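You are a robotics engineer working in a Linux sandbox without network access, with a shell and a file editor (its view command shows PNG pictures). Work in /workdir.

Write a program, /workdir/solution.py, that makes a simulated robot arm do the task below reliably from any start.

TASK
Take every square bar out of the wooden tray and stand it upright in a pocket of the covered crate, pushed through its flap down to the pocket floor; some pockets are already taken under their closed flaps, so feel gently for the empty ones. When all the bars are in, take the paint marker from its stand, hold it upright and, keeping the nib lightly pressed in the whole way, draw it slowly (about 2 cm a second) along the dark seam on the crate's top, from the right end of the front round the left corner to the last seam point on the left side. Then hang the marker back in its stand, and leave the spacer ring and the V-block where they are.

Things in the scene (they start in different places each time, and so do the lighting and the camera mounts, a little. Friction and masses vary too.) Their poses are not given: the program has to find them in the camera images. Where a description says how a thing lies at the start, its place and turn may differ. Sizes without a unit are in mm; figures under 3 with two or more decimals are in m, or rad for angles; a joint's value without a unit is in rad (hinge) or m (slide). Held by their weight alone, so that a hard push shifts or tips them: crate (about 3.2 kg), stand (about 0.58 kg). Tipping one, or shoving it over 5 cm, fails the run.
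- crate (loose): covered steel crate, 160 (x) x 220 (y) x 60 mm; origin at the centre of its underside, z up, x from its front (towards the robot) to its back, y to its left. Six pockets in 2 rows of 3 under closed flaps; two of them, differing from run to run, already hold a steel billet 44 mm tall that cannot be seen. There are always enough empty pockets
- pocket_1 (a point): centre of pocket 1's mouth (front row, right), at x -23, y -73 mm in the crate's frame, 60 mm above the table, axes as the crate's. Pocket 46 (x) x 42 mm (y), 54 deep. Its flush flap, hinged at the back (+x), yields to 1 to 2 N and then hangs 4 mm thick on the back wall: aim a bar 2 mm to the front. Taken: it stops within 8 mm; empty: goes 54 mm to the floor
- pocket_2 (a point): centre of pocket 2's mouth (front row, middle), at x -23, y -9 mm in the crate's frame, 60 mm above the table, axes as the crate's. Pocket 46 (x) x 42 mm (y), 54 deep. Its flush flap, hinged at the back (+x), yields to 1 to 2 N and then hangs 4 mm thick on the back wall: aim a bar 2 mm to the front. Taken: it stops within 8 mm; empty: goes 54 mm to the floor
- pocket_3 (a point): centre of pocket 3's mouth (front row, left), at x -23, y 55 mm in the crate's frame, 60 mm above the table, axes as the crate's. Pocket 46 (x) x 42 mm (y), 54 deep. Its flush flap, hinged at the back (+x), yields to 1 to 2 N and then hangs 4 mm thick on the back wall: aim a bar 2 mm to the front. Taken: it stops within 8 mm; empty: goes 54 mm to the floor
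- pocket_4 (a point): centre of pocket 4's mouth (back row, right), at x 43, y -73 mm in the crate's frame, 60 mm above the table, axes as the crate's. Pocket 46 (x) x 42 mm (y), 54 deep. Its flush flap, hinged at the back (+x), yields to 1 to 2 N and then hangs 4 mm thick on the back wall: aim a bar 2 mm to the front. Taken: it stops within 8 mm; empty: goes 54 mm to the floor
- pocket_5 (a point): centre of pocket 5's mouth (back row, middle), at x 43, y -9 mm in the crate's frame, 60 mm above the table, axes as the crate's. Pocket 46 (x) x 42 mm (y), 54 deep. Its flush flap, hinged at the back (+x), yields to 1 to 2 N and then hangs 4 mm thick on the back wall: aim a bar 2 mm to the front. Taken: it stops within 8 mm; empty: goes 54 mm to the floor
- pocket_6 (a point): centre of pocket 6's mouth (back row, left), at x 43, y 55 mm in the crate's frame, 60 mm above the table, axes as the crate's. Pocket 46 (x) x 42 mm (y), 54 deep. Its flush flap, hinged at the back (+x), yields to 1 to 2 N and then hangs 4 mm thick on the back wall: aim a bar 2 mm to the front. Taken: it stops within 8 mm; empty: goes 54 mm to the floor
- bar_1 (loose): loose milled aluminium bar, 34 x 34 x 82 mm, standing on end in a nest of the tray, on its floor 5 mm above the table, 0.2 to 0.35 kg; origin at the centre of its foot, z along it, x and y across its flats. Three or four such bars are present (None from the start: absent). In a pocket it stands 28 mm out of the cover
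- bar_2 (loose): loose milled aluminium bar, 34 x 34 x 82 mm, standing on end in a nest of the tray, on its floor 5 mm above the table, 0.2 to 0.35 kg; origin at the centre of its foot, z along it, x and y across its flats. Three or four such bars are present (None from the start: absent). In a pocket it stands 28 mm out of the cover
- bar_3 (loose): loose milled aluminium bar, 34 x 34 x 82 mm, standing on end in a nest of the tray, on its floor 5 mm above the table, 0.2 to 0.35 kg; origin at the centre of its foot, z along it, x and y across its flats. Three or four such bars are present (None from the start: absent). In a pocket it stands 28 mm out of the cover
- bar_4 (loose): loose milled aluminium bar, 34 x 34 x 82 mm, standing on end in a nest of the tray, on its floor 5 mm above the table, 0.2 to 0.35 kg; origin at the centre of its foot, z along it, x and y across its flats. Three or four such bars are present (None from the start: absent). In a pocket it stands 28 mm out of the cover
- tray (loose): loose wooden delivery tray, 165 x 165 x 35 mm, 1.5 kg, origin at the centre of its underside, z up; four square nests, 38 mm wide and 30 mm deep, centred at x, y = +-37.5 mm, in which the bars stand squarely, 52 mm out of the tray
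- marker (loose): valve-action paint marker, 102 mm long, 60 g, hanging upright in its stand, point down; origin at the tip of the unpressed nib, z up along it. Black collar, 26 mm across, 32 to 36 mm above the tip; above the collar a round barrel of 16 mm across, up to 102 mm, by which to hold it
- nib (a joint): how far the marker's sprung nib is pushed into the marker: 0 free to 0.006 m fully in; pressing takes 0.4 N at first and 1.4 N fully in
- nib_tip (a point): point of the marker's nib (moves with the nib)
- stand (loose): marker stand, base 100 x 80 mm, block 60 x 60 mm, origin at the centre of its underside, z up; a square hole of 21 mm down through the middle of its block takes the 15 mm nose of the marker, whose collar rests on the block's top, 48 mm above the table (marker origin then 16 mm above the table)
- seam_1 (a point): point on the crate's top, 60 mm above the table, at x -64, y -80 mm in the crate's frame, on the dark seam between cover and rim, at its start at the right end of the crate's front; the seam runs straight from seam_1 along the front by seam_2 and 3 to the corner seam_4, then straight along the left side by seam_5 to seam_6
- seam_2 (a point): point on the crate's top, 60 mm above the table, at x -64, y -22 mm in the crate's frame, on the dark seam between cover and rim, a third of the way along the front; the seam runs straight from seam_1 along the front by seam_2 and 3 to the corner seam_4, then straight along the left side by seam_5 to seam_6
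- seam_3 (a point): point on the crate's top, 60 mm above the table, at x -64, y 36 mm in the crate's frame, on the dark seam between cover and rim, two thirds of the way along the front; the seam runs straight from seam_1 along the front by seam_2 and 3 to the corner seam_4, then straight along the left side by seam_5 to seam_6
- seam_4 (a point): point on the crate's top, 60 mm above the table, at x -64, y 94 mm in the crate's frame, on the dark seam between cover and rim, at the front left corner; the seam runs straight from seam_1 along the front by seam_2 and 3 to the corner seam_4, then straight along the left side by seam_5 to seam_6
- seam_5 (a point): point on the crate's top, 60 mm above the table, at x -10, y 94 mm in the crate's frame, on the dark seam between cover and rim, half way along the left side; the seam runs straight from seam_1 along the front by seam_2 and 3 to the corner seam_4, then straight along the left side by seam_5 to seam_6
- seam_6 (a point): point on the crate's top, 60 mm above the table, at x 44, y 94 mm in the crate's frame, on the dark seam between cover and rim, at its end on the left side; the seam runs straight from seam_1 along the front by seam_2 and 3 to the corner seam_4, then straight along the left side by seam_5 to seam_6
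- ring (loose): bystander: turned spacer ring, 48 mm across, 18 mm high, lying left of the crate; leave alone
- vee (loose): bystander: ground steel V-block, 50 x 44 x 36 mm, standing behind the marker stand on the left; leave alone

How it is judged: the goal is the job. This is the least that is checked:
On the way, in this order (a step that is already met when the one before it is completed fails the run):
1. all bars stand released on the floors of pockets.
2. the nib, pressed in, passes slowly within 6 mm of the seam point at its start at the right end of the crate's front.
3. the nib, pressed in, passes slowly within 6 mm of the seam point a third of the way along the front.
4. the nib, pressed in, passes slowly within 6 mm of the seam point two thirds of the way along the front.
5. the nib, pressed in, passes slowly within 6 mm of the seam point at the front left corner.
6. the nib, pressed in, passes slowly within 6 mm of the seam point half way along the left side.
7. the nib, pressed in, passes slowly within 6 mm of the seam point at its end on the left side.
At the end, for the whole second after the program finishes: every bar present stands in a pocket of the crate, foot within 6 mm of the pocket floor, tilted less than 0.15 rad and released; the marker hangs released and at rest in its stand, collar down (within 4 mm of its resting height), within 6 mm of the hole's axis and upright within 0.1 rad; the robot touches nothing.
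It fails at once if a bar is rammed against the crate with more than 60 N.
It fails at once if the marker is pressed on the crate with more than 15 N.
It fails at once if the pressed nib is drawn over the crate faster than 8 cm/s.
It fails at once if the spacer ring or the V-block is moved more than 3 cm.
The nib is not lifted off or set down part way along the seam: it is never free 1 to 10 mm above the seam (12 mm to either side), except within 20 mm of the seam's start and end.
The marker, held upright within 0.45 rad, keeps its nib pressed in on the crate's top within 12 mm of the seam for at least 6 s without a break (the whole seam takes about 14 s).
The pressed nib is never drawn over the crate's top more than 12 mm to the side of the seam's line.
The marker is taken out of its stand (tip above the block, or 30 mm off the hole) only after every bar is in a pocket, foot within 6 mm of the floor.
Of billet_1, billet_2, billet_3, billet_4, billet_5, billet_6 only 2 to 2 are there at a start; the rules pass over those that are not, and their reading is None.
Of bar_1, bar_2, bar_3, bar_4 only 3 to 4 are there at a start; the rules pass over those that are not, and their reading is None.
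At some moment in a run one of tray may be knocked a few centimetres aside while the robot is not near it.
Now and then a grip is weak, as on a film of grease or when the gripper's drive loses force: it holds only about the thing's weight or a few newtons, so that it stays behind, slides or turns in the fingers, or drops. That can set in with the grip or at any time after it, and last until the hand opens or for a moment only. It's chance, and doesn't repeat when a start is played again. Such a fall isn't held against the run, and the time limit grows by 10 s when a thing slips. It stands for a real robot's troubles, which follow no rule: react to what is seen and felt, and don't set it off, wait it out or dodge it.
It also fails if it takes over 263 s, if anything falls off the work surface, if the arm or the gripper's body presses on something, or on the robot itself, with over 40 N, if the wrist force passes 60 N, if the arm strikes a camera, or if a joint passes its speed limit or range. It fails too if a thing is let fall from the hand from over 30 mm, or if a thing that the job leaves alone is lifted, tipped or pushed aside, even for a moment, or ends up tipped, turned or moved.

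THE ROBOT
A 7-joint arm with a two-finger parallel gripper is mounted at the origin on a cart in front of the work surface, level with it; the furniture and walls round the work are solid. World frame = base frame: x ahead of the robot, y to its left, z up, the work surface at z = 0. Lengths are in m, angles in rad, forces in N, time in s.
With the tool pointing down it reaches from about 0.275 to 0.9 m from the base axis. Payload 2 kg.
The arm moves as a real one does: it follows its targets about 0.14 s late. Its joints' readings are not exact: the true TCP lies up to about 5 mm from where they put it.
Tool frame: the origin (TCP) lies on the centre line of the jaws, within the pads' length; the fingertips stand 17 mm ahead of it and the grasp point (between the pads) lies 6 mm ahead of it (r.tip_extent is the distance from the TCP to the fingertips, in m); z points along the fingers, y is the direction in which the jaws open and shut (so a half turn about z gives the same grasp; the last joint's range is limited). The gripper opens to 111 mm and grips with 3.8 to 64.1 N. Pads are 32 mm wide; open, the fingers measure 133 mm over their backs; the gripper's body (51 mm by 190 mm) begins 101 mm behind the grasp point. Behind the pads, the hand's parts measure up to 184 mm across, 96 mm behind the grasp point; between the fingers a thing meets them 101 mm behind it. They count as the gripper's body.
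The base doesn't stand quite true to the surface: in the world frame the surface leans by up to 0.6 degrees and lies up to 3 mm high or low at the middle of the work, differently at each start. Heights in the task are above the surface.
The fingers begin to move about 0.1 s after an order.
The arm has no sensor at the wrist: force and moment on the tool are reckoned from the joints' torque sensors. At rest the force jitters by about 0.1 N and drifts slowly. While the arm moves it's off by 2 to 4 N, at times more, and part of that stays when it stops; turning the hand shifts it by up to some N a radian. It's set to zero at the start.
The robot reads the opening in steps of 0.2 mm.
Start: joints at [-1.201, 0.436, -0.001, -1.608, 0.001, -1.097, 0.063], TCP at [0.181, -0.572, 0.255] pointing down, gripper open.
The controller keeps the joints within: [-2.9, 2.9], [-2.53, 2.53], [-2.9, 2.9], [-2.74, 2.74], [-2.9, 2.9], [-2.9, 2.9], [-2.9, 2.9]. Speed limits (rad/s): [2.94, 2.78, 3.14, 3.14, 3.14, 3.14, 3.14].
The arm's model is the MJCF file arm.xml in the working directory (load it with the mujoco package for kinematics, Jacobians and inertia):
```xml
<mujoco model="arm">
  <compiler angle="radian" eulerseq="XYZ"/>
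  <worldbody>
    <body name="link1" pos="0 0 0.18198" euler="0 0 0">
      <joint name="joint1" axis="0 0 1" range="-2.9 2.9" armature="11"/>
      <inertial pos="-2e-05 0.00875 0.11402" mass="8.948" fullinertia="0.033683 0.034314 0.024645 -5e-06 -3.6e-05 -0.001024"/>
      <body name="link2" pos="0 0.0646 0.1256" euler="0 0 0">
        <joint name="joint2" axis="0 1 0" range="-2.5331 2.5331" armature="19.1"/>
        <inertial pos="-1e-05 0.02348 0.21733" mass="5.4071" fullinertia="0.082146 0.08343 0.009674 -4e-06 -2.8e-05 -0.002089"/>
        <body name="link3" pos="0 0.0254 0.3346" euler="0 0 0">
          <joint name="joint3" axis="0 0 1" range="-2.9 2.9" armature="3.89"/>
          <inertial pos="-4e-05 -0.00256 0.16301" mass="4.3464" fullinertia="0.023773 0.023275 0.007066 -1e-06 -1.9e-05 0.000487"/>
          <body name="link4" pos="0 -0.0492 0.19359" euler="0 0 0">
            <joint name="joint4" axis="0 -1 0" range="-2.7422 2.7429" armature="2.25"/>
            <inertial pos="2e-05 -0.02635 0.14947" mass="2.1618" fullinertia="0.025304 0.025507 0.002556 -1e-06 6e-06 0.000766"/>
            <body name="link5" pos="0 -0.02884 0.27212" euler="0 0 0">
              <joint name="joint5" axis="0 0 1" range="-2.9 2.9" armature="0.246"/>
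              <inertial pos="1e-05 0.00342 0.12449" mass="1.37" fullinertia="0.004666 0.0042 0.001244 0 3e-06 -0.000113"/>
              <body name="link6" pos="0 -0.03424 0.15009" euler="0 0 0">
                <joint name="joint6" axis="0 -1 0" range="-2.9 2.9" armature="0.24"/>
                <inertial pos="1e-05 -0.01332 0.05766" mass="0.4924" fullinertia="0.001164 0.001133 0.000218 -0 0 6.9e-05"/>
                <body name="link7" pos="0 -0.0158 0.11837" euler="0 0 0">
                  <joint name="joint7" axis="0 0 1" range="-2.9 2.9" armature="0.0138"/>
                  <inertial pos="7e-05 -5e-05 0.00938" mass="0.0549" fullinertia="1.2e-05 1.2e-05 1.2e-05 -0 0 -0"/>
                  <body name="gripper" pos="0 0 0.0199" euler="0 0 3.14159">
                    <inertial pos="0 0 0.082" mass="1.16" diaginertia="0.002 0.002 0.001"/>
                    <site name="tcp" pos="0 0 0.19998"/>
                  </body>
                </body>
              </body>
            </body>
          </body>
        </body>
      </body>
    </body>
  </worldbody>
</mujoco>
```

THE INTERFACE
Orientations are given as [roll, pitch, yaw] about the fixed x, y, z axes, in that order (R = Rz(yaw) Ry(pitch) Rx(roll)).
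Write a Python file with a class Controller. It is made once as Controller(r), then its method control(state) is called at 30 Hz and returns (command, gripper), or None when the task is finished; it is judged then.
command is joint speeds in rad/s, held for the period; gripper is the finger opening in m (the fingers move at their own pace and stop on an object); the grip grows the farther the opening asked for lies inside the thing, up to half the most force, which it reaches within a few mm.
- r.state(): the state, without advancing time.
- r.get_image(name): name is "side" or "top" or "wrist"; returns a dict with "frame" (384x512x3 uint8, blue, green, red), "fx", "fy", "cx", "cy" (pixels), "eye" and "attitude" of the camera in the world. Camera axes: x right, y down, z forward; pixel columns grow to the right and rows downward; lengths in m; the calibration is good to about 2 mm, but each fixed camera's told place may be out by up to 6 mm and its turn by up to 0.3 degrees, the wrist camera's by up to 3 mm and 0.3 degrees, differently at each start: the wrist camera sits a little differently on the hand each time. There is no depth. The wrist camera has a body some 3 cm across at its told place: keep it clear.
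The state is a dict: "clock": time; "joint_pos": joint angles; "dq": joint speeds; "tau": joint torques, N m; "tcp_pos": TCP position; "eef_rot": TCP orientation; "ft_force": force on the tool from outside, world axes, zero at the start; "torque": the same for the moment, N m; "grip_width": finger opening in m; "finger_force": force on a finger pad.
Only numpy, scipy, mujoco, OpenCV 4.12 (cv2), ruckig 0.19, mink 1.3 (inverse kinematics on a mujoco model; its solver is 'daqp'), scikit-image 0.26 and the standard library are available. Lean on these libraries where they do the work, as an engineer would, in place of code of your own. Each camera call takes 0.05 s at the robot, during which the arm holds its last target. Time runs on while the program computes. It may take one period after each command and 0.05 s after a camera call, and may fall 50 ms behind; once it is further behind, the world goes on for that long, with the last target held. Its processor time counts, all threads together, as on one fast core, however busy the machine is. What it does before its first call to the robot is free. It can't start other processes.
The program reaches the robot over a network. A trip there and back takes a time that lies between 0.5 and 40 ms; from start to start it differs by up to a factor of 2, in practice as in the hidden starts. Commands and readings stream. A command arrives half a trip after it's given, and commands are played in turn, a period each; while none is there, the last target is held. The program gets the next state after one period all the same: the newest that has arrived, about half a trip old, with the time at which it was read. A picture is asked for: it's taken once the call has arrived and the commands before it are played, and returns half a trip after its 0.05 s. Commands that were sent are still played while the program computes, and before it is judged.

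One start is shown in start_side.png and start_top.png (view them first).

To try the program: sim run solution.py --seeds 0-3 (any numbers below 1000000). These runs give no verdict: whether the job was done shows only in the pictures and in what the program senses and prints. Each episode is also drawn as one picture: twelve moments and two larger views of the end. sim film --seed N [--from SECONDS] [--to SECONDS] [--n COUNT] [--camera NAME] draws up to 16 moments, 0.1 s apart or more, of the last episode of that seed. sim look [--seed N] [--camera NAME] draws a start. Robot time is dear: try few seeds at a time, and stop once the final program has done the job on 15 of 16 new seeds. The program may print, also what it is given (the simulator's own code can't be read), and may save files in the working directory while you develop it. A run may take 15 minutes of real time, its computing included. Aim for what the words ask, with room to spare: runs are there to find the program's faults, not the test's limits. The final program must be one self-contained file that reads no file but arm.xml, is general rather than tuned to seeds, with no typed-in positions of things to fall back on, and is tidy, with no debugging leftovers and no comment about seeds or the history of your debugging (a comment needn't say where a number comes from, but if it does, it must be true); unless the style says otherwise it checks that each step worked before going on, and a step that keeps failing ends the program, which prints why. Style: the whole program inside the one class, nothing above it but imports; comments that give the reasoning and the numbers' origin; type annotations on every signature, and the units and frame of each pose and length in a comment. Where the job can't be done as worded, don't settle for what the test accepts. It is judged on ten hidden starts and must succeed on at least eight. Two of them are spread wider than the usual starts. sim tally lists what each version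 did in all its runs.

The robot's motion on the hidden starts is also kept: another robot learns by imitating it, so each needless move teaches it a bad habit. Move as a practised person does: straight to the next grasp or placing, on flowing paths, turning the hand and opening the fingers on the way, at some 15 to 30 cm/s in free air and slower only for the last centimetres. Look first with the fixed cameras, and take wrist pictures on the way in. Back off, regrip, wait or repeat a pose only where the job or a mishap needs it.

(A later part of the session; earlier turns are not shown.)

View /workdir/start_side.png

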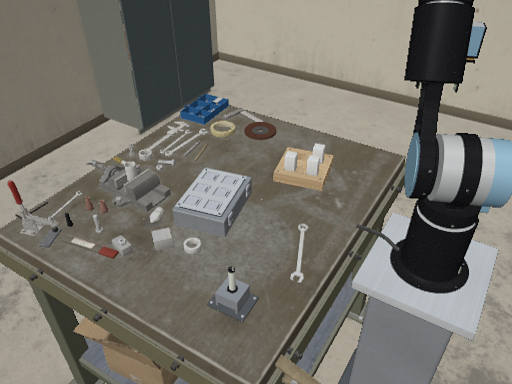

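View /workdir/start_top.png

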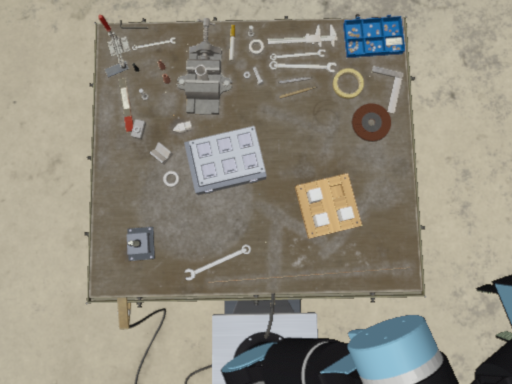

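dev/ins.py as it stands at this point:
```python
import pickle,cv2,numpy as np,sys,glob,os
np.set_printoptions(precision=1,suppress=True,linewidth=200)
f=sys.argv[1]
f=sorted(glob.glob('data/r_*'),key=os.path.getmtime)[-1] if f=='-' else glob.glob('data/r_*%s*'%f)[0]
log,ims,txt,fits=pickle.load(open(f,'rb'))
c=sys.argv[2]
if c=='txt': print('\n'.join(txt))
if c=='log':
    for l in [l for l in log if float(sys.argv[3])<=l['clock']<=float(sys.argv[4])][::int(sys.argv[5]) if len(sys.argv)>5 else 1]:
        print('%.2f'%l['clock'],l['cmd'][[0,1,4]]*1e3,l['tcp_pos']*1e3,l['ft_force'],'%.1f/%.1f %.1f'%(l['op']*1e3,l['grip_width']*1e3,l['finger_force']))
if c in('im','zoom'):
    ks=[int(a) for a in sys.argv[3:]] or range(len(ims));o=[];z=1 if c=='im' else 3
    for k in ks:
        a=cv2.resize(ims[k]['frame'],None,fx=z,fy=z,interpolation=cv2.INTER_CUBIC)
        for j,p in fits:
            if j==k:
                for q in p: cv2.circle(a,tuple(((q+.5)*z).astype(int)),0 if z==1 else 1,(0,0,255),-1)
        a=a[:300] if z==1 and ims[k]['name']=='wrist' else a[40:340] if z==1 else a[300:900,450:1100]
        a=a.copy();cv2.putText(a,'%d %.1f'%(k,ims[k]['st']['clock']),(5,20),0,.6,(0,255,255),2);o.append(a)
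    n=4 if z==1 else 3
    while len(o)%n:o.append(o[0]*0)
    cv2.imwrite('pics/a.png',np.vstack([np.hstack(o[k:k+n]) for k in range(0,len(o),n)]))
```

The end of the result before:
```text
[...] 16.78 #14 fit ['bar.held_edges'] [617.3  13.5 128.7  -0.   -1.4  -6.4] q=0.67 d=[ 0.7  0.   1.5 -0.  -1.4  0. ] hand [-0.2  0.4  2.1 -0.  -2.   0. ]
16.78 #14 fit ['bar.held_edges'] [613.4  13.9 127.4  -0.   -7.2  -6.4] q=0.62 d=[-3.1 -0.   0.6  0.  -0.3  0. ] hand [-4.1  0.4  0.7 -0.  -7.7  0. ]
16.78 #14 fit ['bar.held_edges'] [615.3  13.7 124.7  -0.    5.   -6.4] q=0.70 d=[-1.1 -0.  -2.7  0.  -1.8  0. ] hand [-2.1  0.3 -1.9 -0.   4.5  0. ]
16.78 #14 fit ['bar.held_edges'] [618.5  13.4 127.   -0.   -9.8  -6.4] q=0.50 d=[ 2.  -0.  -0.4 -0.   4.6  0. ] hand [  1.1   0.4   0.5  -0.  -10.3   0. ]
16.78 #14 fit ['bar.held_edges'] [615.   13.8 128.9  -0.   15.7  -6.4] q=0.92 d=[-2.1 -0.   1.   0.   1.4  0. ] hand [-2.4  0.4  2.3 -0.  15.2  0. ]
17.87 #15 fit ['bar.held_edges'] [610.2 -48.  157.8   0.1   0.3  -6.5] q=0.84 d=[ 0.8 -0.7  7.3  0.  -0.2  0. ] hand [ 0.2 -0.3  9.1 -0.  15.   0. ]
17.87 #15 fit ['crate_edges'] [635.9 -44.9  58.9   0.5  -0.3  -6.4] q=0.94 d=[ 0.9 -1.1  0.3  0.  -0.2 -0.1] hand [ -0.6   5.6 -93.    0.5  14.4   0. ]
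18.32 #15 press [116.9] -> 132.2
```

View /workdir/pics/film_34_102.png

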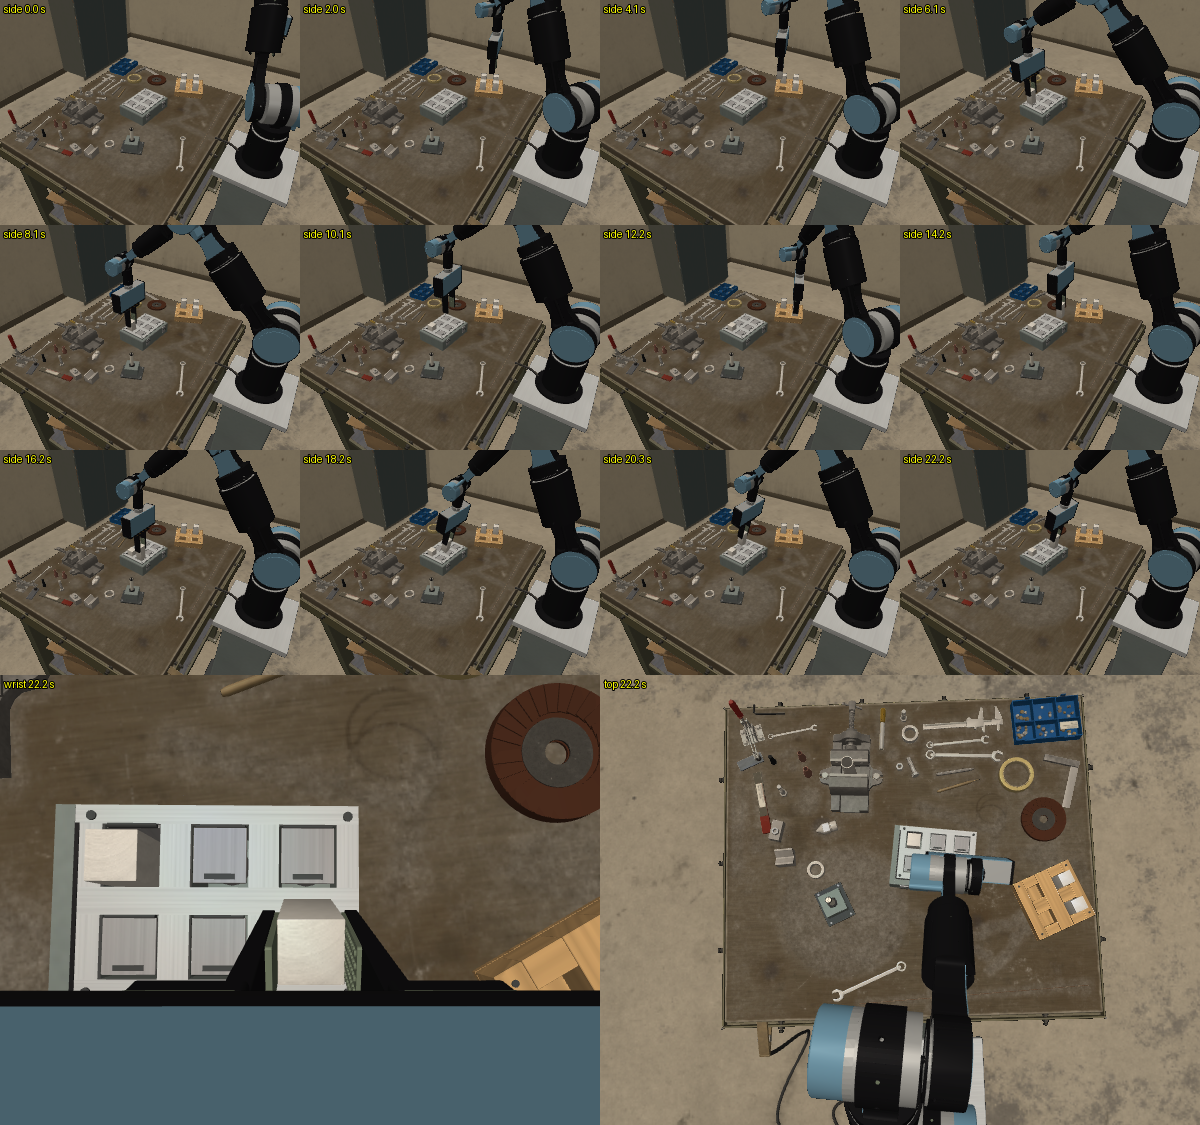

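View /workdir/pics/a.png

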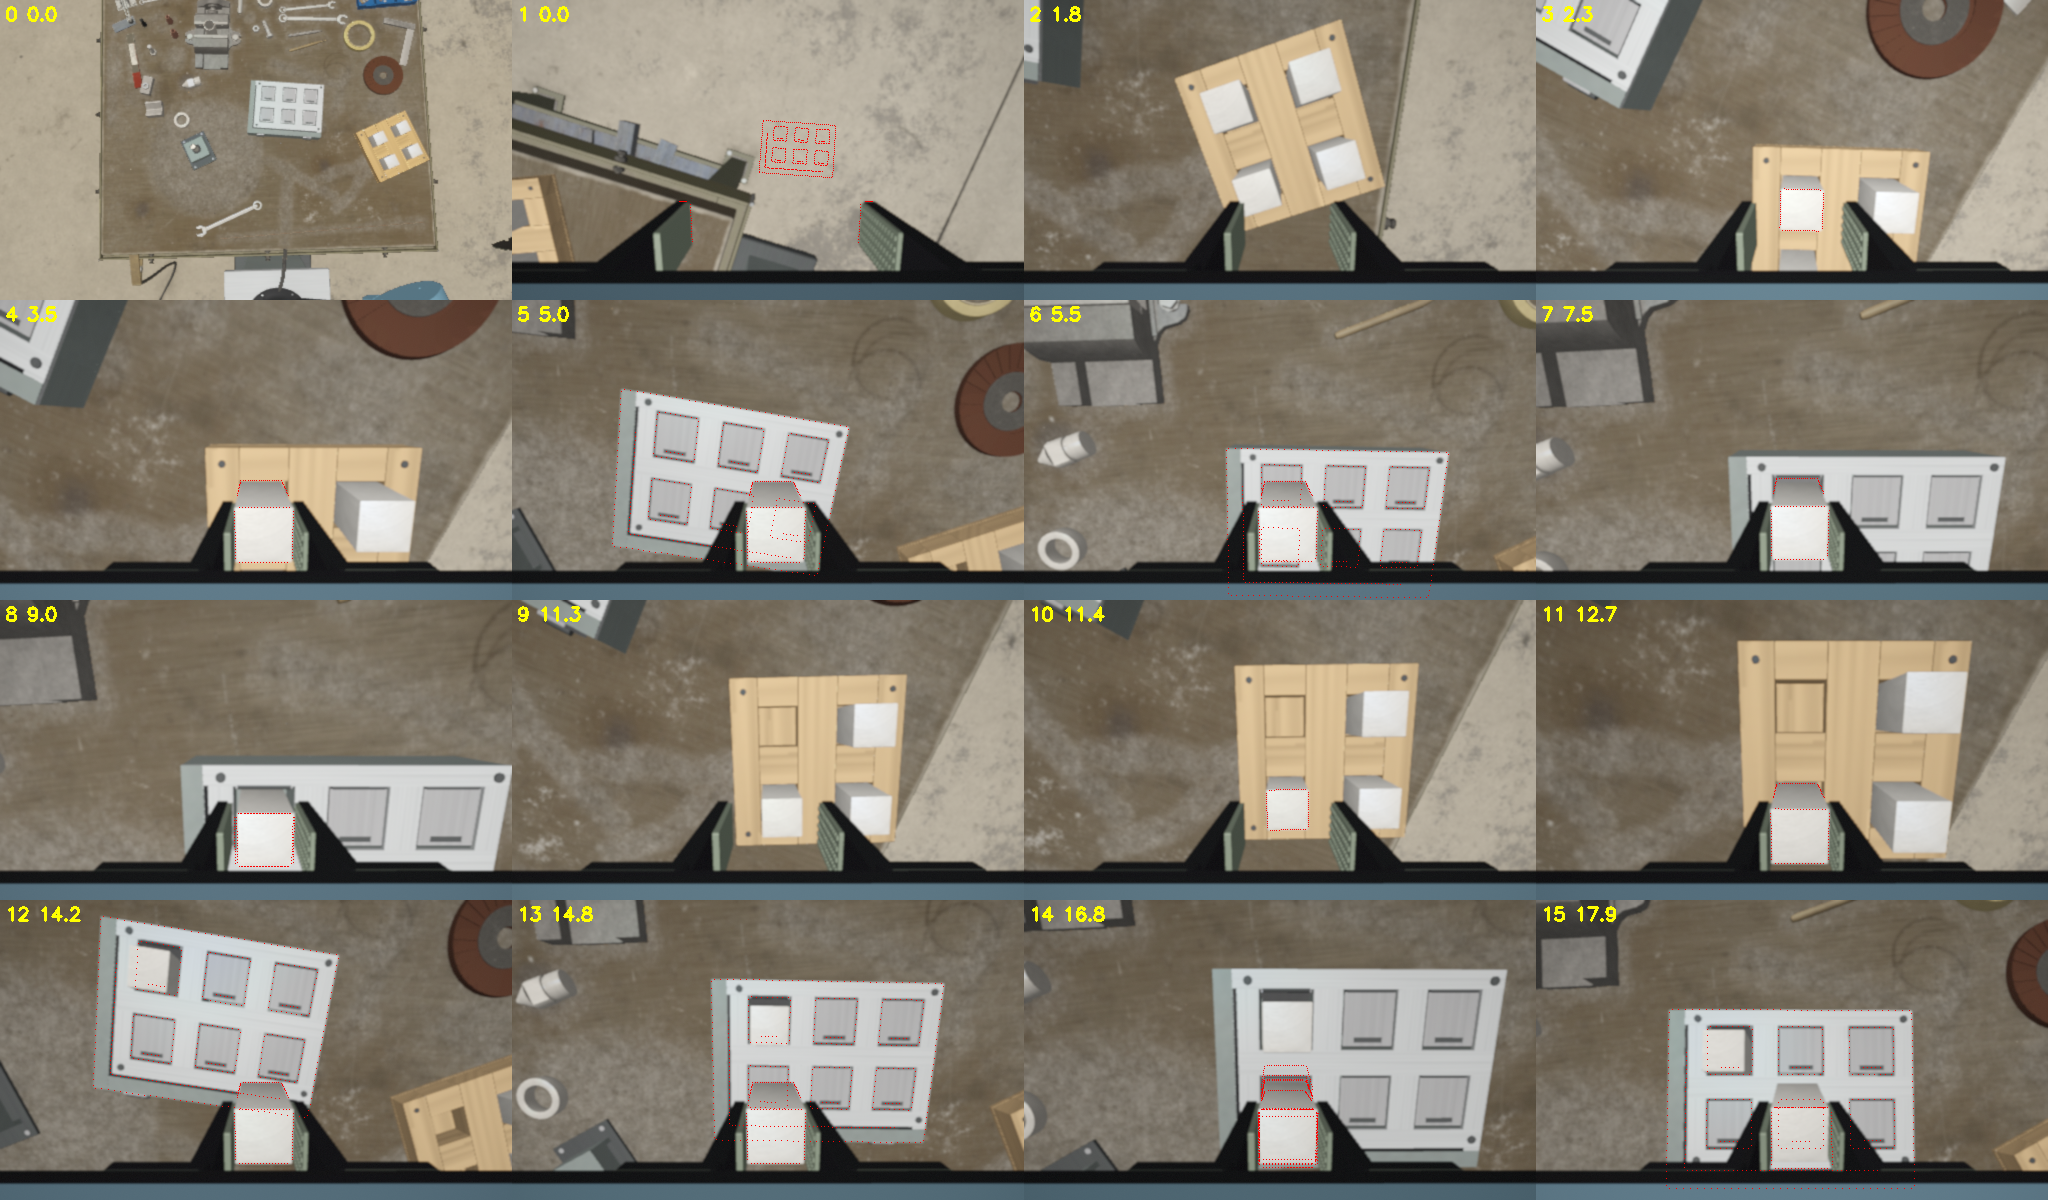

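```bash
cd /workdir && cat dev/p3.py; for f in 221469292 221436310 221440611 220511792 220602610 220986508 221018570; do echo == $f; python dev/ins.py $f txt | grep held_edges | awk '{ $0=$0; print }' | sed -E 's/fit \[.(bar|marker).held_edges.\] \[[^]]*\]/\1/; s/d=\[[^]]*\]//' | tr -s ' ' | paste - - - | cut -c1-230; done
```

```text
import sys,glob,pickle,time,numpy as np,cv2,os
exec(open('/workdir/dev/harness.py').read())
class Replay:
    tip_extent=.017
    def __init__(s,ims): s.ims=ims;s.k=None
    def state(s): return s.ims[0]['st']
    def get_image(s,n): return s.ims[s.k] if s.k is not None else s.ims[0 if n=='top' else 1]
def load(f):
    log,ims,txt,fits=pickle.load(open(glob.glob('data/r_*%s*'%f)[0],'rb'));r=Replay(ims);c=Logged(r);c._survey()
    def view(k):
        r.k=k;c.state=ims[k]['st'];return c._picture(ims[k]['name'])
    return c,view,ims,txt,log
if __name__=='__main__':
    c,view,ims,txt,log=load('096600');v=view(17)
    look=(.065,[(-43,-19,-7,7,225,20),(-19,-15,-13,13,50,0),(-15,46,-8,8,225,20),(46,51,-8,8,50,0)])
    s,T=c._search(v,look,(*(v.hand[:2,3]),.01),(.15,.15),np.radians(np.arange(0,360,3)),.0015);print(s,show(T))
    x,y=np.meshgrid(np.arange(-.06,.06,.0001),np.arange(-.02,.02,.0001));p=c._project(v,T,np.dstack([x,y,0*x])).astype('f4')
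    o=cv2.remap(v.frame,p,None,cv2.INTER_CUBIC).clip(0,255).astype('u1');cv2.imwrite('pics/b.png',o)
    for zc in (97,):
      for f in '625642 624622 622741 627547 721437 725808 731215 728155'.split():
        c,view,ims,txt,log=load(f)
        front=lambda e,lim:e[e[:,0]>lim]
        E=np.vstack([front(c._circle(0,0,32-75,13,-1,48),.008),front(c._circle(0,0,36-75,8,1,36),.003),front(c._circle(0,0,zc-75,8,-1,36),.003)])
        Q=[]
        for k,im in enumerate(ims):
            if im['held'] is not None and abs(im['held'][2,3]+.075)<1e-6:
                v=view(k);v.clear[:]=1;T,q=c._fit(v,E,v.hand,(.001,.0005,.006,1e-4,.08,1e-4),12);Q.append(np.r_[show(np.linalg.inv(v.hand)@T)[[0,1,2,4]],q*10])
        Q=np.array(Q);print(zc,f,Q[0],np.median(Q,0),abs(Q-Q[0]).max(0),Q[:,4].min())
== 221469292
3.67 #4 bar q=0.88 hand [-1.1 0.3 -0.6 0. -0.7 -0. ]	4.99 #5 bar q=0.98 hand [-1.3 0.2 -1.1 -0. -0.2 -0. ]	5.64 #6 bar q=0.85 hand [-1.2 0.3 -0.6 -0. -0.2 -0. ]
7.59 #7 bar q=0.82 hand [-1.2 0.3 -1. -0. -0.2 -0. ]	12.77 #11 bar q=0.83 hand [ 0.1 0.3 -0.3 0. -0.8 -0. ]	14.19 #12 bar q=0.96 hand [-0.1 0.3 -0.7 0. -0. -0. ]
14.81 #13 bar q=1.00 hand [-0.1 0.2 -0.9 0. -0.1 -0. ]	16.73 #14 bar q=0.83 hand [-0.1 0.2 -0.7 0. -0.2 -0. ]	22.07 #18 bar q=0.82 hand [-1.1 0.3 0.4 0. -0.4 -0. ]
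23.38 #19 bar q=0.99 hand [-1.4 0.3 -0.2 -0. 0.1 -0. ]	24.00 #20 bar q=0.99 hand [-1.4 0.3 -0.2 0. -0.1 -0. ]	25.92 #21 bar q=0.83 hand [-1.2 0.3 0.5 0. -0.1 -0. ]
31.09 #25 bar q=0.80 hand [ 0.2 0.3 0.6 0. -0.7 -0. ]	32.58 #26 bar q=0.86 hand [-0.1 0.2 -0.1 -0. -0. -0. ]	33.20 #27 bar q=0.90 hand [-0.2 0.2 -0.5 -0. -0.1 -0. ]
35.38 #28 bar q=0.98 hand [-0.2 0.2 -0.4 -0. -0.1 -0. ]	37.13 #29 bar q=0.88 hand [-0.1 0.3 -0.2 -0. -0.2 -0. ]	41.36 #32 marker q=0.89 hand [ 1.2 17.1 -62.6 0.9 1.1 0. ]
42.77 #33 marker q=0.85 hand [ 1.1 0.1 -3.2 0. 0.5 -0. ]	44.79 #34 marker q=1.00 hand [ 0.8 0.2 -4. 0. 0.5 -0. ]	46.98 #35 marker q=1.00 hand [ 2. 0.3 -0. 0. 1. -0. ]
48.03 #36 marker q=1.00 hand [ 2. 0.3 -0. -0. 1. 0. ]	49.08 #37 marker q=1.00 hand [ 2. 0.3 -0. 0. 1. -0. ]	50.13 #38 marker q=1.00 hand [ 2. 0.3 -0. 0. 1. -0. ]
51.18 #39 marker q=1.00 hand [ 2. 0.3 -0. -0. 1. 0. ]	52.23 #40 marker q=1.00 hand [ 2. 0.3 -0. 0. 1. -0. ]	53.29 #41 marker q=1.00 hand [ 2. 0.3 -0. 0. 1. -0. ]
54.34 #42 marker q=1.00 hand [ 2. 0.3 -0. 0. 1. -0. ]	55.39 #43 marker q=1.00 hand [ 2. 0.3 -0. 0. 1. -0. ]	56.31 #44 marker q=0.95 hand [ 2. 0.3 -0. 0. 0.9 -0. ]
57.37 #45 marker q=1.00 hand [ 2.1 0.3 0. 0. 1.1 -0. ]	58.42 #46 marker q=1.00 hand [ 2.1 0.3 0. 0. 1.1 -0. ]	59.47 #47 marker q=1.00 hand [ 2.1 0.3 0. 0. 1.1 -0. ]
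60.52 #48 marker q=1.00 hand [ 2.1 0.3 0. 0. 1.1 -0. ]	61.57 #49 marker q=1.00 hand [ 2.1 0.3 0. 0. 1.1 -0. ]	63.73 #50 marker q=0.85 hand [ 0.7 0.1 -4.4 0. 0.5 -0. ]
67.31 #51 marker q=0.97 hand [ 1. -0.7 -67.3 0.1 1.3 -0. ]		
== 221436310
3.54 #4 bar q=0.84 hand [ 0.3 0.3 0.6 -0. -1.5 -0. ]	5.36 #5 bar q=0.99 hand [-0. 0.3 -0.1 -0. -0.8 -0. ]	5.97 #6 bar q=0.92 hand [-0.1 0.3 -0.6 0. -0.8 -0. ]
7.86 #7 bar q=0.86 hand [-0.1 0.2 -0.5 0. -0.9 -0. ]	13.70 #11 bar q=0.86 hand [ 0.4 0.3 0.8 0. -1.6 0. ]	15.72 #12 bar q=0.95 hand [ 0. 0.3 -0.2 -0. -0.8 -0. ]
16.31 #13 bar q=0.93 hand [ 0. 0.3 -0.2 0. -0.8 -0. ]	18.26 #14 bar q=0.83 hand [ 0.2 0.3 0.4 -0. -0.8 -0. ]	24.03 #18 bar q=0.87 hand [ 0.4 0.3 1.3 0. -1.6 0. ]
25.85 #19 bar q=0.91 hand [ 0.1 0.3 0.5 -0. -0.9 -0. ]	26.43 #20 bar q=0.90 hand [ 0.1 0.3 0.5 0. -0.8 -0. ]	28.38 #21 bar q=0.85 hand [ 0.2 0.3 1.2 -0. -0.9 -0. ]
32.24 #24 marker q=0.87 hand [ -4.7 4.9 -68.6 0.2 0.2 -0. ]	33.69 #25 marker q=0.77 hand [ 0.3 0.3 -1.7 -0. -0. -0. ]	35.74 #26 marker q=0.97 hand [ 0. 0.3 -2.6 -0. -0. 0. ]
37.83 #27 marker q=1.00 hand [ 0.8 0.4 -0. -0. 0.3 0. ]	38.88 #28 marker q=1.00 hand [ 0.8 0.4 -0. -0. 0.3 0. ]	39.93 #29 marker q=1.00 hand [ 0.8 0.4 -0. -0. 0.3 0. ]
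40.98 #30 marker q=1.00 hand [ 0.8 0.4 -0. -0. 0.3 0. ]	42.03 #31 marker q=0.97 hand [ 0.8 0.4 -0. -0. 0.3 0. ]	43.09 #32 marker q=1.00 hand [ 0.8 0.4 -0. -0. 0.3 0. ]
44.14 #33 marker q=1.00 hand [ 0.8 0.4 -0. -0. 0.3 0. ]	45.19 #34 marker q=1.00 hand [ 0.8 0.4 -0. -0. 0.3 0. ]	46.24 #35 marker q=1.00 hand [ 0.8 0.4 -0. -0. 0.3 0. ]
47.10 #36 marker q=0.97 hand [ 0.8 0.4 -0. -0. 0.2 0. ]	48.15 #37 marker q=0.97 hand [ 0.8 0.4 -0. -0. 0.5 0. ]	49.20 #38 marker q=1.00 hand [ 0.8 0.4 -0. -0. 0.5 0. ]
50.25 #39 marker q=1.00 hand [ 0.8 0.4 -0. -0. 0.5 0. ]	51.30 #40 marker q=1.00 hand [ 0.8 0.4 -0. -0. 0.5 0. ]	52.36 #41 marker q=0.97 hand [ 0.8 0.4 -0. -0. 0.5 0. ]
54.74 #42 marker q=0.92 hand [ 0. 0.3 -2.5 -0. -0.1 -0. ]	58.46 #43 marker q=0.97 hand [ -0.3 -0.7 -73.3 -0.3 0.7 -0. ]	
== 221440611
3.24 #4 bar q=0.90 hand [ 0. 0.2 0.4 0. -1.2 -0. ]	5.29 #5 bar q=1.00 hand [-0.2 0.2 -0.1 -0. -0.5 -0. ]	5.84 #6 bar q=0.90 hand [-0.2 0.2 -0.3 -0. -0.6 -0. ]
7.79 #7 bar q=0.83 hand [-0.1 0.2 0. -0. -0.6 -0. ]	13.76 #11 bar q=0.91 hand [-0.3 0.3 0.7 0. -0.6 -0. ]	15.85 #12 bar q=0.97 hand [-0.5 0.2 0.3 0. -0.6 -0. ]
16.47 #13 bar q=0.93 hand [-0.5 0.2 0.3 0. -0.6 -0. ]	18.38 #14 bar q=0.85 hand [-0.4 0.2 0.8 0. -0.6 -0. ]	24.32 #18 bar q=0.90 hand [-0.3 0.2 0.1 0. -0.6 -0. ]
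26.24 #19 bar q=0.98 hand [-0.3 0.2 -0.1 -0. -0.6 -0. ]	26.86 #20 bar q=0.90 hand [-0.3 0.2 0.1 -0. -0.7 -0. ]	28.77 #21 bar q=0.84 hand [-0.2 0.2 0.6 -0. -0.6 -0. ]
32.79 #24 marker q=0.87 hand [ -4.5 3.2 -67.6 0.2 0.5 -0. ]	34.24 #25 marker q=0.90 hand [ 0.8 0.3 -0.1 0. 0.3 -0. ]	36.40 #26 marker q=0.95 hand [ 0.7 0.3 -0.4 -0. 0.4 0. ]
38.55 #27 marker q=0.97 hand [ 0.8 0.3 0. -0. 0.5 0. ]	39.60 #28 marker q=0.97 hand [ 0.8 0.3 0. -0. 0.6 0. ]	40.65 #29 marker q=0.97 hand [ 0.8 0.3 0. -0. 0.6 0. ]
41.70 #30 marker q=0.97 hand [ 0.8 0.3 0. -0. 0.5 0. ]	42.75 #31 marker q=0.97 hand [ 0.8 0.3 0. -0. 0.5 0. ]	43.80 #32 marker q=0.97 hand [ 0.8 0.3 0. -0. 0.5 0. ]
44.85 #33 marker q=0.97 hand [ 0.8 0.3 0. -0. 0.6 0. ]	45.91 #34 marker q=0.97 hand [ 0.8 0.3 0. -0. 0.6 0. ]	46.96 #35 marker q=0.97 hand [ 0.8 0.3 0. -0. 0.6 0. ]
47.81 #36 marker q=0.97 hand [ 0.9 0.3 0. -0. 0.4 0. ]	48.86 #37 marker q=0.97 hand [ 0.8 0.4 0. 0. 0.6 -0. ]	49.91 #38 marker q=0.97 hand [ 0.8 0.4 0. 0. 0.6 -0. ]
50.96 #39 marker q=0.97 hand [ 0.8 0.3 0. 0. 0.7 -0. ]	52.01 #40 marker q=0.97 hand [ 0.8 0.3 0. 0. 0.7 -0. ]	53.07 #41 marker q=0.97 hand [ 0.8 0.3 0. 0. 0.7 -0. ]
55.45 #42 marker q=0.82 hand [ 0.6 0.2 -0.8 -0. 0.4 0. ]	59.10 #43 marker q=0.87 hand [ -0.4 -0.6 -72.1 0.1 0.9 -0. ]	
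== 220511792
3.48 #4 bar q=0.84 hand [-0. 0.1 1.1 0. -1.7 0. ]	4.79 #5 bar q=0.81 hand [-0.5 0.1 -0. 0. -0.6 0. ]	5.34 #6 bar q=0.70 hand [-0.1 0.1 1.4 0. -0.6 0. ]
5.34 #6 bar q=0.81 hand [-0.3 0.1 0.4 0. -0.8 0. ]	33.94 #11 bar q=0.91 hand [ 0.2 0.1 -2.6 0. 0.6 -0. ]	34.69 #12 bar q=0.91 hand [ 0.2 0.1 -2.8 0. 0.7 -0. ]
36.54 #13 bar q=0.80 hand [ 0.2 0.1 -2.8 0. 0.7 -0. ]	41.65 #17 bar q=0.85 hand [-0. 0.1 0.1 0. -0.7 -0. ]	43.07 #18 bar q=1.00 hand [-0.2 0.1 -0.5 0. -0.6 -0. ]
74.50 #24 bar q=0.88 hand [-0.4 0.1 -4.3 0. 0.8 0. ]	75.32 #25 bar q=0.93 hand [-0.4 0.1 -4.4 0. 0.9 0. ]	77.07 #26 bar q=0.82 hand [-0.4 0.1 -4.4 0. 0.8 0. ]
82.34 #30 bar q=0.86 hand [ 0.1 0.1 0.5 0. -1. -0. ]	83.59 #31 bar q=0.99 hand [-0.2 0.1 -0.2 0. -0.7 -0. ]	84.17 #32 bar q=0.88 hand [-0.3 0.1 -0.5 0. -0.7 -0. ]
86.07 #33 bar q=0.81 hand [-0.1 0.1 0.3 0. -0.8 -0. ]	91.21 #37 bar q=0.89 hand [ 0.3 0.1 1. 0. -1.5 0. ]	92.59 #38 bar q=0.87 hand [-0.3 0.1 -0.3 0. -0.2 0. ]
93.17 #39 bar q=0.77 hand [-0.2 0.1 -0.4 0. -0.7 0. ]	95.36 #40 bar q=0.95 hand [-0.2 0. -0.2 0. -0.7 -0. ]	97.12 #41 bar q=0.83 hand [-0.1 0.1 -0.1 0. -0.7 -0. ]
101.13 #44 marker q=0.92 hand [ -2.5 4.6 -61.8 0.5 0.3 0. ]	102.56 #45 marker q=0.90 hand [ 0.5 0.2 0.2 -0. 0.3 0. ]	105.28 #46 marker q=0.00 hand [ 4. 353.1 -97.1 -0. 0.2 0. ]
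106.66 #47 marker q=0.09 hand [ 7.8 354.1 -205.7 0. -0.3 -0. ]	129.38 #50 marker q=0.82 hand [ -6.1 3.6 -71.1 0.6 1.5 0. ]	130.62 #52 marker q=0.95 hand [ -0. 1.5 -63.1 0.6 0.4 -0. ]
132.03 #53 marker q=0.74 hand [ 0.5 0.2 0.6 -0. 0. 0. ]	132.03 #53 marker q=0.62 hand [-1. 0.2 6.4 0. -4.3 -0. ]	132.03 #53 marker q=0.72 hand [ 0.9 0.3 2.2 -0. 0.2 -0. ]
132.03 #53 marker q=0.54 hand [ -3.8 0.5 12.3 0. -11.3 -0. ]	132.03 #53 marker q=0.74 hand [ 1.8 0.3 4.9 -0. 0.5 -0. ]	132.03 #53 marker q=0.46 hand [ -8.4 0.4 18.5 -0. -22.8 0. ]
132.03 #53 marker q=0.23 hand [ 8.4 -0.6 14.8 -0. 1.6 -0. ]	133.96 #54 marker q=0.95 hand [ 0.2 0.1 -0.1 -0. 0.2 0. ]	136.14 #55 marker q=0.95 hand [ 0.2 0.2 -0. -0. 0.2 0. ]
137.19 #56 marker q=0.97 hand [ 0.2 0.1 -0. -0. 0.3 0. ]	138.24 #57 marker q=0.97 hand [ 0.2 0.1 -0. -0. 0.3 0. ]	139.30 #58 marker q=0.97 hand [ 0.2 0.1 -0. -0. 0.3 0. ]
140.35 #59 marker q=0.95 hand [ 0.2 0.1 -0. -0. 0.3 0. ]	141.40 #60 marker q=0.97 hand [ 0.2 0.1 -0. -0. 0.3 0. ]	142.45 #61 marker q=0.97 hand [ 0.2 0.1 -0. -0. 0.3 0. ]
143.50 #62 marker q=0.97 hand [ 0.2 0.1 -0. -0. 0.3 0. ]	144.56 #63 marker q=0.97 hand [ 0.2 0.1 -0. -0. 0.3 0. ]	145.41 #64 marker q=0.92 hand [ 0.2 0.1 -0. -0. 0.2 0. ]
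146.46 #65 marker q=0.95 hand [ 0.2 0.2 -0. -0. 0.3 0. ]	147.51 #66 marker q=0.95 hand [ 0.2 0.1 0. -0. 0.3 0. ]	148.57 #67 marker q=0.95 hand [ 0.2 0.1 -0. -0. 0.3 0. ]
149.62 #68 marker q=0.95 hand [ 0.2 0.2 -0. -0. 0.3 0. ]	150.67 #69 marker q=0.95 hand [ 0.2 0.1 -0. -0. 0.3 0. ]	152.62 #70 marker q=0.82 hand [ 0.5 0.3 0.8 -0. 0.1 0. ]
156.28 #71 marker q=0.95 hand [ -1. -0.5 -67.8 0.1 0.5 -0. ]		
== 220602610
3.94 #4 bar q=0.90 hand [-1.7 0.4 -0.5 -0. -0.4 -0. ]	5.03 #5 bar q=0.84 hand [-1.7 0.4 -0.7 -0. -0.6 -0. ]	5.64 #6 bar q=0.40 hand [ -4.5 1.5 -15.4 -0. -1.2 -0. ]
5.64 #6 bar q=0.40 hand [ -4.5 1.5 -15.5 -0. -0.6 -0. ]	5.64 #6 bar q=0.60 hand [ -2.9 -0.3 -29.9 -0. -9.9 -0. ]	5.64 #6 bar q=0.44 hand [-14.3 -0.2 -27.9 -0. 6.7 -0. ]
5.64 #6 bar q=0.50 hand [-12.9 -0.3 -29.3 -0. -18.6 -0. ]	5.64 #6 bar q=0.70 hand [-10.6 -0.4 -28.9 -0. 14.1 -0. ]	5.64 #6 bar q=0.36 hand [ 5.8 -0.1 -27.7 -0. -13.4 -0. ]
5.64 #6 bar q=0.55 hand [-18.1 1. -13.9 -0. 20.1 -0. ]	39.29 #12 bar q=0.87 hand [-2. 0.3 -1.8 -0. 0.4 -0. ]	39.88 #13 bar q=0.82 hand [-2.2 0.3 -2.6 -0. 0.3 -0. ]
42.06 #14 bar q=0.93 hand [-2.1 0.4 -2. -0. 0.4 -0. ]	43.81 #15 bar q=0.72 hand [-2.1 0.4 -2. -0. 0.3 -0. ]	43.81 #15 bar q=0.82 hand [-2.1 0.3 -2. -0. 0.6 -0. ]
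48.92 #19 bar q=0.90 hand [-0.9 0.4 0.1 -0. -0.2 -0. ]	49.93 #20 bar q=0.95 hand [-0.8 0.4 0.4 -0. -0.6 -0. ]	50.56 #21 bar q=0.54 hand [12.3 0.3 4.3 -0. -0.8 -0. ]
50.56 #21 bar q=0.36 hand [-4.6 1.4 11. -0. 0.3 -0. ]	50.56 #21 bar q=0.43 hand [ 7.4 0.4 24.4 -0. -7. -0. ]	50.56 #21 bar q=0.45 hand [ 7.3 0.1 32.2 -0. 5.7 -0. ]
50.56 #21 bar q=0.48 hand [ -2.7 0.8 17.5 -0. -14.7 -0. ]	50.56 #21 bar q=0.16 hand [ 7.1 -0. 34.2 -0. 13.3 -0. ]	50.56 #21 bar q=0.22 hand [-12. 1. 16.1 -0. -23.3 -0. ]
50.56 #21 bar q=0.29 hand [14.3 1.3 10.3 -0. 23.1 -0. ]	100.01 #31 bar q=0.93 hand [-1.5 0.3 -2.5 -0. 0.8 -0. ]	100.62 #32 bar q=0.90 hand [-1.6 0.4 -2.5 -0. 0.8 -0. ]
102.84 #33 bar q=0.83 hand [-1.6 0.4 -2.8 -0. 0.8 -0. ]	104.59 #34 bar q=0.82 hand [-1.3 0.4 -2.1 -0. -0.6 -0. ]	109.53 #38 bar q=0.90 hand [-0.9 0.4 0. -0. -0.5 -0. ]
110.38 #39 bar q=0.90 hand [-1. 0.4 0.1 -0. -0.3 -0. ]	111.01 #40 bar q=0.81 hand [-1. 0.4 -0.1 -0. -0.5 -0. ]	112.92 #41 bar q=0.69 hand [-0.7 0.4 0.6 -0. -1.2 -0. ]
112.92 #41 bar q=0.86 hand [-1. 0.4 0.2 -0. -0.5 -0. ]	117.67 #45 bar q=0.90 hand [-0.7 0.4 0.5 -0. 0.1 -0. ]	118.72 #46 bar q=0.97 hand [-0.6 0.4 0.7 -0. -0.5 -0. ]
119.33 #47 bar q=0.92 hand [-0.5 0.4 1.1 -0. -0.5 -0. ]	121.25 #48 bar q=0.77 hand [-0.6 0.4 1.1 -0. -0.1 -0. ]	125.11 #51 marker q=0.97 hand [ -3.7 4.2 -68.5 0.4 0.3 -0. ]
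126.59 #52 marker q=0.92 hand [ 0.2 0.3 -1.7 -0. 0.1 0. ]	128.28 #53 marker q=0.97 hand [ 0.2 0.3 -1.9 -0. 0.2 0. ]	130.57 #54 marker q=0.95 hand [ 0.7 0.4 -0. -0. 0.4 0. ]
131.62 #55 marker q=0.95 hand [ 0.8 0.4 -0. -0. 0.4 0. ]	132.67 #56 marker q=0.95 hand [ 0.8 0.4 -0. -0. 0.4 0. ]	133.72 #57 marker q=0.97 hand [ 0.8 0.4 -0. -0. 0.4 0. ]
134.78 #58 marker q=0.95 hand [ 0.8 0.4 -0. -0. 0.4 0. ]	135.82 #59 marker q=0.95 hand [ 0.8 0.4 -0. -0. 0.4 0. ]	136.88 #60 marker q=0.95 hand [ 0.8 0.4 -0. -0. 0.4 0. ]
137.93 #61 marker q=0.95 hand [ 0.8 0.4 -0. -0. 0.4 0. ]	138.97 #62 marker q=0.95 hand [ 0.8 0.4 -0. -0. 0.4 0. ]	139.87 #63 marker q=0.92 hand [ 0.8 0.4 -0. -0. 0.4 0. ]
140.92 #64 marker q=0.95 hand [ 0.8 0.4 -0. -0. 0.5 0. ]	141.97 #65 marker q=1.00 hand [ 0.4 0.3 -0. -0. 0.5 0. ]	143.32 #66 marker q=0.00 hand [-155.4 98.9 -101.4 0. -0. -0. ]
161.16 #68 marker q=0.31 hand [ -22.3 -165.7 -101.6 -0.3 3.2 -0. ]	180.96 #71 marker q=1.00 hand [ 4.9 -5. -76.3 -1. -0.2 -0. ]	183.43 #73 marker q=1.00 hand [ 0.1 1.4 -69.1 0.2 0.4 -0. ]
184.92 #74 marker q=0.95 hand [ 0.1 0.3 -1.2 -0. 0.1 0. ]	186.60 #75 marker q=0.97 hand [-0.1 0.2 -1.9 -0. 0.1 0. ]	189.05 #76 marker q=0.97 hand [ 0.4 0.3 -0. -0. 0.4 0. ]
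190.11 #77 marker q=0.97 hand [ 0.4 0.3 -0. -0. 0.4 0. ]	191.16 #78 marker q=0.97 hand [ 0.4 0.3 -0. -0. 0.4 0. ]	192.21 #79 marker q=0.97 hand [ 0.4 0.3 -0. -0. 0.4 0. ]
193.26 #80 marker q=0.97 hand [ 0.4 0.3 -0. -0. 0.4 0. ]	194.31 #81 marker q=0.97 hand [ 0.4 0.3 -0. -0. 0.4 0. ]	195.37 #82 marker q=0.97 hand [ 0.4 0.3 -0. -0. 0.4 0. ]
196.42 #83 marker q=0.97 hand [ 0.4 0.3 -0. -0. 0.4 0. ]	197.47 #84 marker q=0.97 hand [ 0.4 0.3 -0. -0. 0.4 0. ]	198.35 #85 marker q=0.97 hand [ 0.5 0.3 -0. -0. 0.3 0. ]
199.41 #86 marker q=0.97 hand [ 0.4 0.4 -0. -0. 0.6 0. ]	200.46 #87 marker q=0.97 hand [ 0.4 0.3 -0. -0. 0.6 0. ]	201.51 #88 marker q=0.97 hand [ 0.4 0.4 -0. -0. 0.6 0. ]
202.56 #89 marker q=0.97 hand [ 0.5 0.3 -0. -0. 0.6 0. ]	203.61 #90 marker q=0.97 hand [ 0.5 0.3 -0. -0. 0.9 0. ]	205.70 #91 marker q=0.97 hand [-0. 0.3 -1.5 -0. 0.1 0. ]
209.42 #92 marker q=1.00 hand [ -0.6 -0.7 -72.4 0.1 0.5 -0. ]		
== 220986508
3.35 #4 bar q=0.83 hand [-1.9 0.2 -3.8 0. -0.5 -0. ]	20.98 #9 bar q=0.99 hand [-1.1 0.2 -0.9 0. -0.8 -0. ]	21.57 #10 bar q=0.95 hand [-1.4 0.2 -2.4 0. -0.9 -0. ]
23.73 #11 bar q=0.93 hand [-1.2 0.1 -1.2 0. -0.8 -0. ]	25.68 #12 bar q=0.95 hand [-1.2 0.1 -1.2 0. -0.8 -0. ]	27.39 #13 bar q=0.85 hand [-1. 0.1 -0.5 0. -0.9 -0. ]
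32.43 #17 bar q=0.82 hand [-0.4 0.1 -1.5 0. -0.2 0. ]	33.62 #18 bar q=0.20 hand [-10.4 -0.8 -16. 0. -0.5 -0. ]	33.62 #18 bar q=0.29 hand [-12.5 0.5 -7.7 0. 3.4 -0. ]
33.62 #18 bar q=0.29 hand [ -0.7 -1.2 -11.3 0. -3.7 -0. ]	33.62 #18 bar q=0.22 hand [-11.6 -0.5 -18.8 0. 6.7 -0. ]	33.62 #18 bar q=0.34 hand [-13.2 0. -5.2 0. -15.2 -0. ]
33.62 #18 bar q=0.34 hand [ -8. -1. -11.8 0. 15. -0. ]	33.62 #18 bar q=0.21 hand [ -3.4 -1.1 -12.1 0. -22.5 -0. ]	33.62 #18 bar q=0.25 hand [ -0.2 -0.6 -19.8 0. 22. 0. ]
42.54 #21 bar q=0.92 hand [-0.9 0.2 -2.7 0. 1.7 -0. ]	43.16 #22 bar q=0.84 hand [-0.9 0.2 -2.8 0. 1.4 -0. ]	45.08 #23 bar q=0.84 hand [-0.8 0.2 -2.4 0. 1.4 -0. ]
50.42 #27 bar q=0.85 hand [-0.6 0.2 -0.1 -0. -0.2 -0. ]	51.67 #28 bar q=0.92 hand [-0.8 0.2 -0.4 0. 0. 0. ]	52.26 #29 bar q=0.72 hand [-0.9 0.2 -0.7 0. -0. 0. ]
52.26 #29 bar q=0.78 hand [-0.7 0.2 -0.7 0. -0.1 0. ]	54.21 #30 bar q=0.82 hand [-0.8 0.1 -0.6 0. -0.1 0. ]	59.25 #34 bar q=0.85 hand [-0.1 0.2 0.5 0. -0.4 -0. ]
60.50 #35 bar q=0.79 hand [-0.2 0.2 0.3 0. -0.4 0. ]	61.08 #36 bar q=0.85 hand [-0.4 0.2 0. 0. -0.1 0. ]	63.04 #37 bar q=0.81 hand [-0.4 0.1 -0.1 0. -0.1 0. ]
67.06 #40 marker q=0.85 hand [ -1. 3.6 -64.8 1. 1.1 0. ]	68.52 #41 marker q=0.90 hand [ 1.2 0.1 -3.6 0. 0.2 -0. ]	70.57 #42 marker q=0.23 hand [-85.2 247.4 -99. 0. -0.2 -0. ]
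== 221018570
3.44 #4 bar q=0.86 hand [-0.7 -0. -0.4 0. -1.1 0. ]	13.33 #7 bar q=0.99 hand [-0.1 0.1 3.7 0. -2. 0. ]	13.88 #8 bar q=0.77 hand [-0.2 0.1 3.3 0. -2. 0. ]
15.88 #9 bar q=0.81 hand [-0.1 0. 3.7 0. -2. 0. ]	21.07 #13 bar q=0.86 hand [-0.1 0. 1.5 -0. -0.7 -0. ]	50.73 #18 bar q=0.95 hand [-1.4 0. -1.2 0. 1.1 -0. ]
51.34 #19 bar q=0.93 hand [-1.4 0. -1.3 0. 1.2 -0. ]	53.27 #20 bar q=0.83 hand [-1.5 0. -1.5 0. 1.1 -0. ]	59.00 #24 bar q=0.86 hand [-0.3 0. 1.1 0. -0.8 0. ]
60.52 #25 bar q=0.91 hand [-0.3 0. 1. 0. -0.9 0. ]	61.11 #26 bar q=0.96 hand [-0.5 0. 0.6 0. -0.8 0. ]	63.36 #27 bar q=0.86 hand [-0.4 0. 0.6 0. -0.8 0. ]
65.11 #28 bar q=0.82 hand [-0.4 0. 0.7 0. -0.9 0. ]	69.17 #31 marker q=0.85 hand [ -5.8 2.7 -68.6 0.2 0.4 -0. ]	70.62 #32 marker q=0.95 hand [ 0.3 0.2 1.4 -0. 0.2 0. ]
72.60 #33 marker q=0.26 hand [-0. 1.1 -4.7 -0. 1.8 0. ]	72.60 #33 marker q=0.21 hand [-0.7 0.4 3.5 0. -2.6 -0. ]	72.60 #33 marker q=0.26 hand [ -0.9 1. -20.8 0. 6.7 0. ]
72.60 #33 marker q=0.38 hand [ 2.1 -1.7 -7. -0. -15.9 -0. ]	72.60 #33 marker q=0.05 hand [-0.6 0.3 -6.9 0. 2.9 0. ]	72.60 #33 marker q=0.18 hand [ -1.7 -0.1 4. -0. -26.3 -0. ]
72.60 #33 marker q=0.10 hand [ 47.6 -0.2 101.2 0. 19.9 0. ]	73.45 #34 marker q=0.00 hand [-79.3 357.6 -99.4 0. 0.2 -0. ]	90.34 #36 marker q=0.00 hand [-372.2 -313.7 -98.3 0. 0. -0. ]
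109.95 #39 marker q=0.92 hand [ 4.4 -4.9 -74. -0.3 -0.3 -0. ]	112.12 #41 marker q=1.00 hand [ 1.1 0.4 -65.4 0.2 0.3 -0. ]	113.58 #42 marker q=0.95 hand [ 0.6 0.2 1.3 -0. 0.2 0. ]
115.56 #43 marker q=1.00 hand [ 0.1 0.1 0. -0. 0.2 0. ]	117.78 #44 marker q=1.00 hand [ 0. 0.2 -0. -0. 0.2 0. ]	118.83 #45 marker q=1.00 hand [ 0. 0.2 -0. -0. 0.1 0. ]
119.88 #46 marker q=1.00 hand [ 0. 0.2 -0. -0. 0.2 0. ]	120.92 #47 marker q=1.00 hand [ 0. 0.2 -0. -0. 0.2 0. ]	121.98 #48 marker q=1.00 hand [-0.4 0.1 0. -0. 0.1 0. ]
123.03 #49 marker q=0.97 hand [-0.4 0.1 0. -0. 0.1 0. ]	124.08 #50 marker q=0.97 hand [-0.4 0.1 0. -0. 0.1 0. ]	125.13 #51 marker q=0.97 hand [-0.4 0.1 0. -0. 0.1 0. ]
126.18 #52 marker q=0.97 hand [-0.5 0.1 0. -0. 0.1 0. ]	127.04 #53 marker q=1.00 hand [-0.4 0.1 0. -0. 0. 0. ]	128.09 #54 marker q=0.97 hand [-0.4 0.1 0. 0. 0.2 -0. ]
129.14 #55 marker q=1.00 hand [-0.4 0.2 0. 0. 0.1 -0. ]	130.19 #56 marker q=0.97 hand [-0.4 0.1 0. -0. 0.2 0. ]	131.24 #57 marker q=1.00 hand [-0.4 0.2 0. 0. 0.2 -0. ]
132.29 #58 marker q=0.97 hand [-0.4 0.1 0. -0. 0.2 0. ]	134.48 #59 marker q=0.90 hand [ 0.2 0.2 1.8 -0. 0.1 0. ]	138.33 #60 marker q=0.92 hand [ -1.2 -0.1 -71. 0.1 0.6 -0. ]
```

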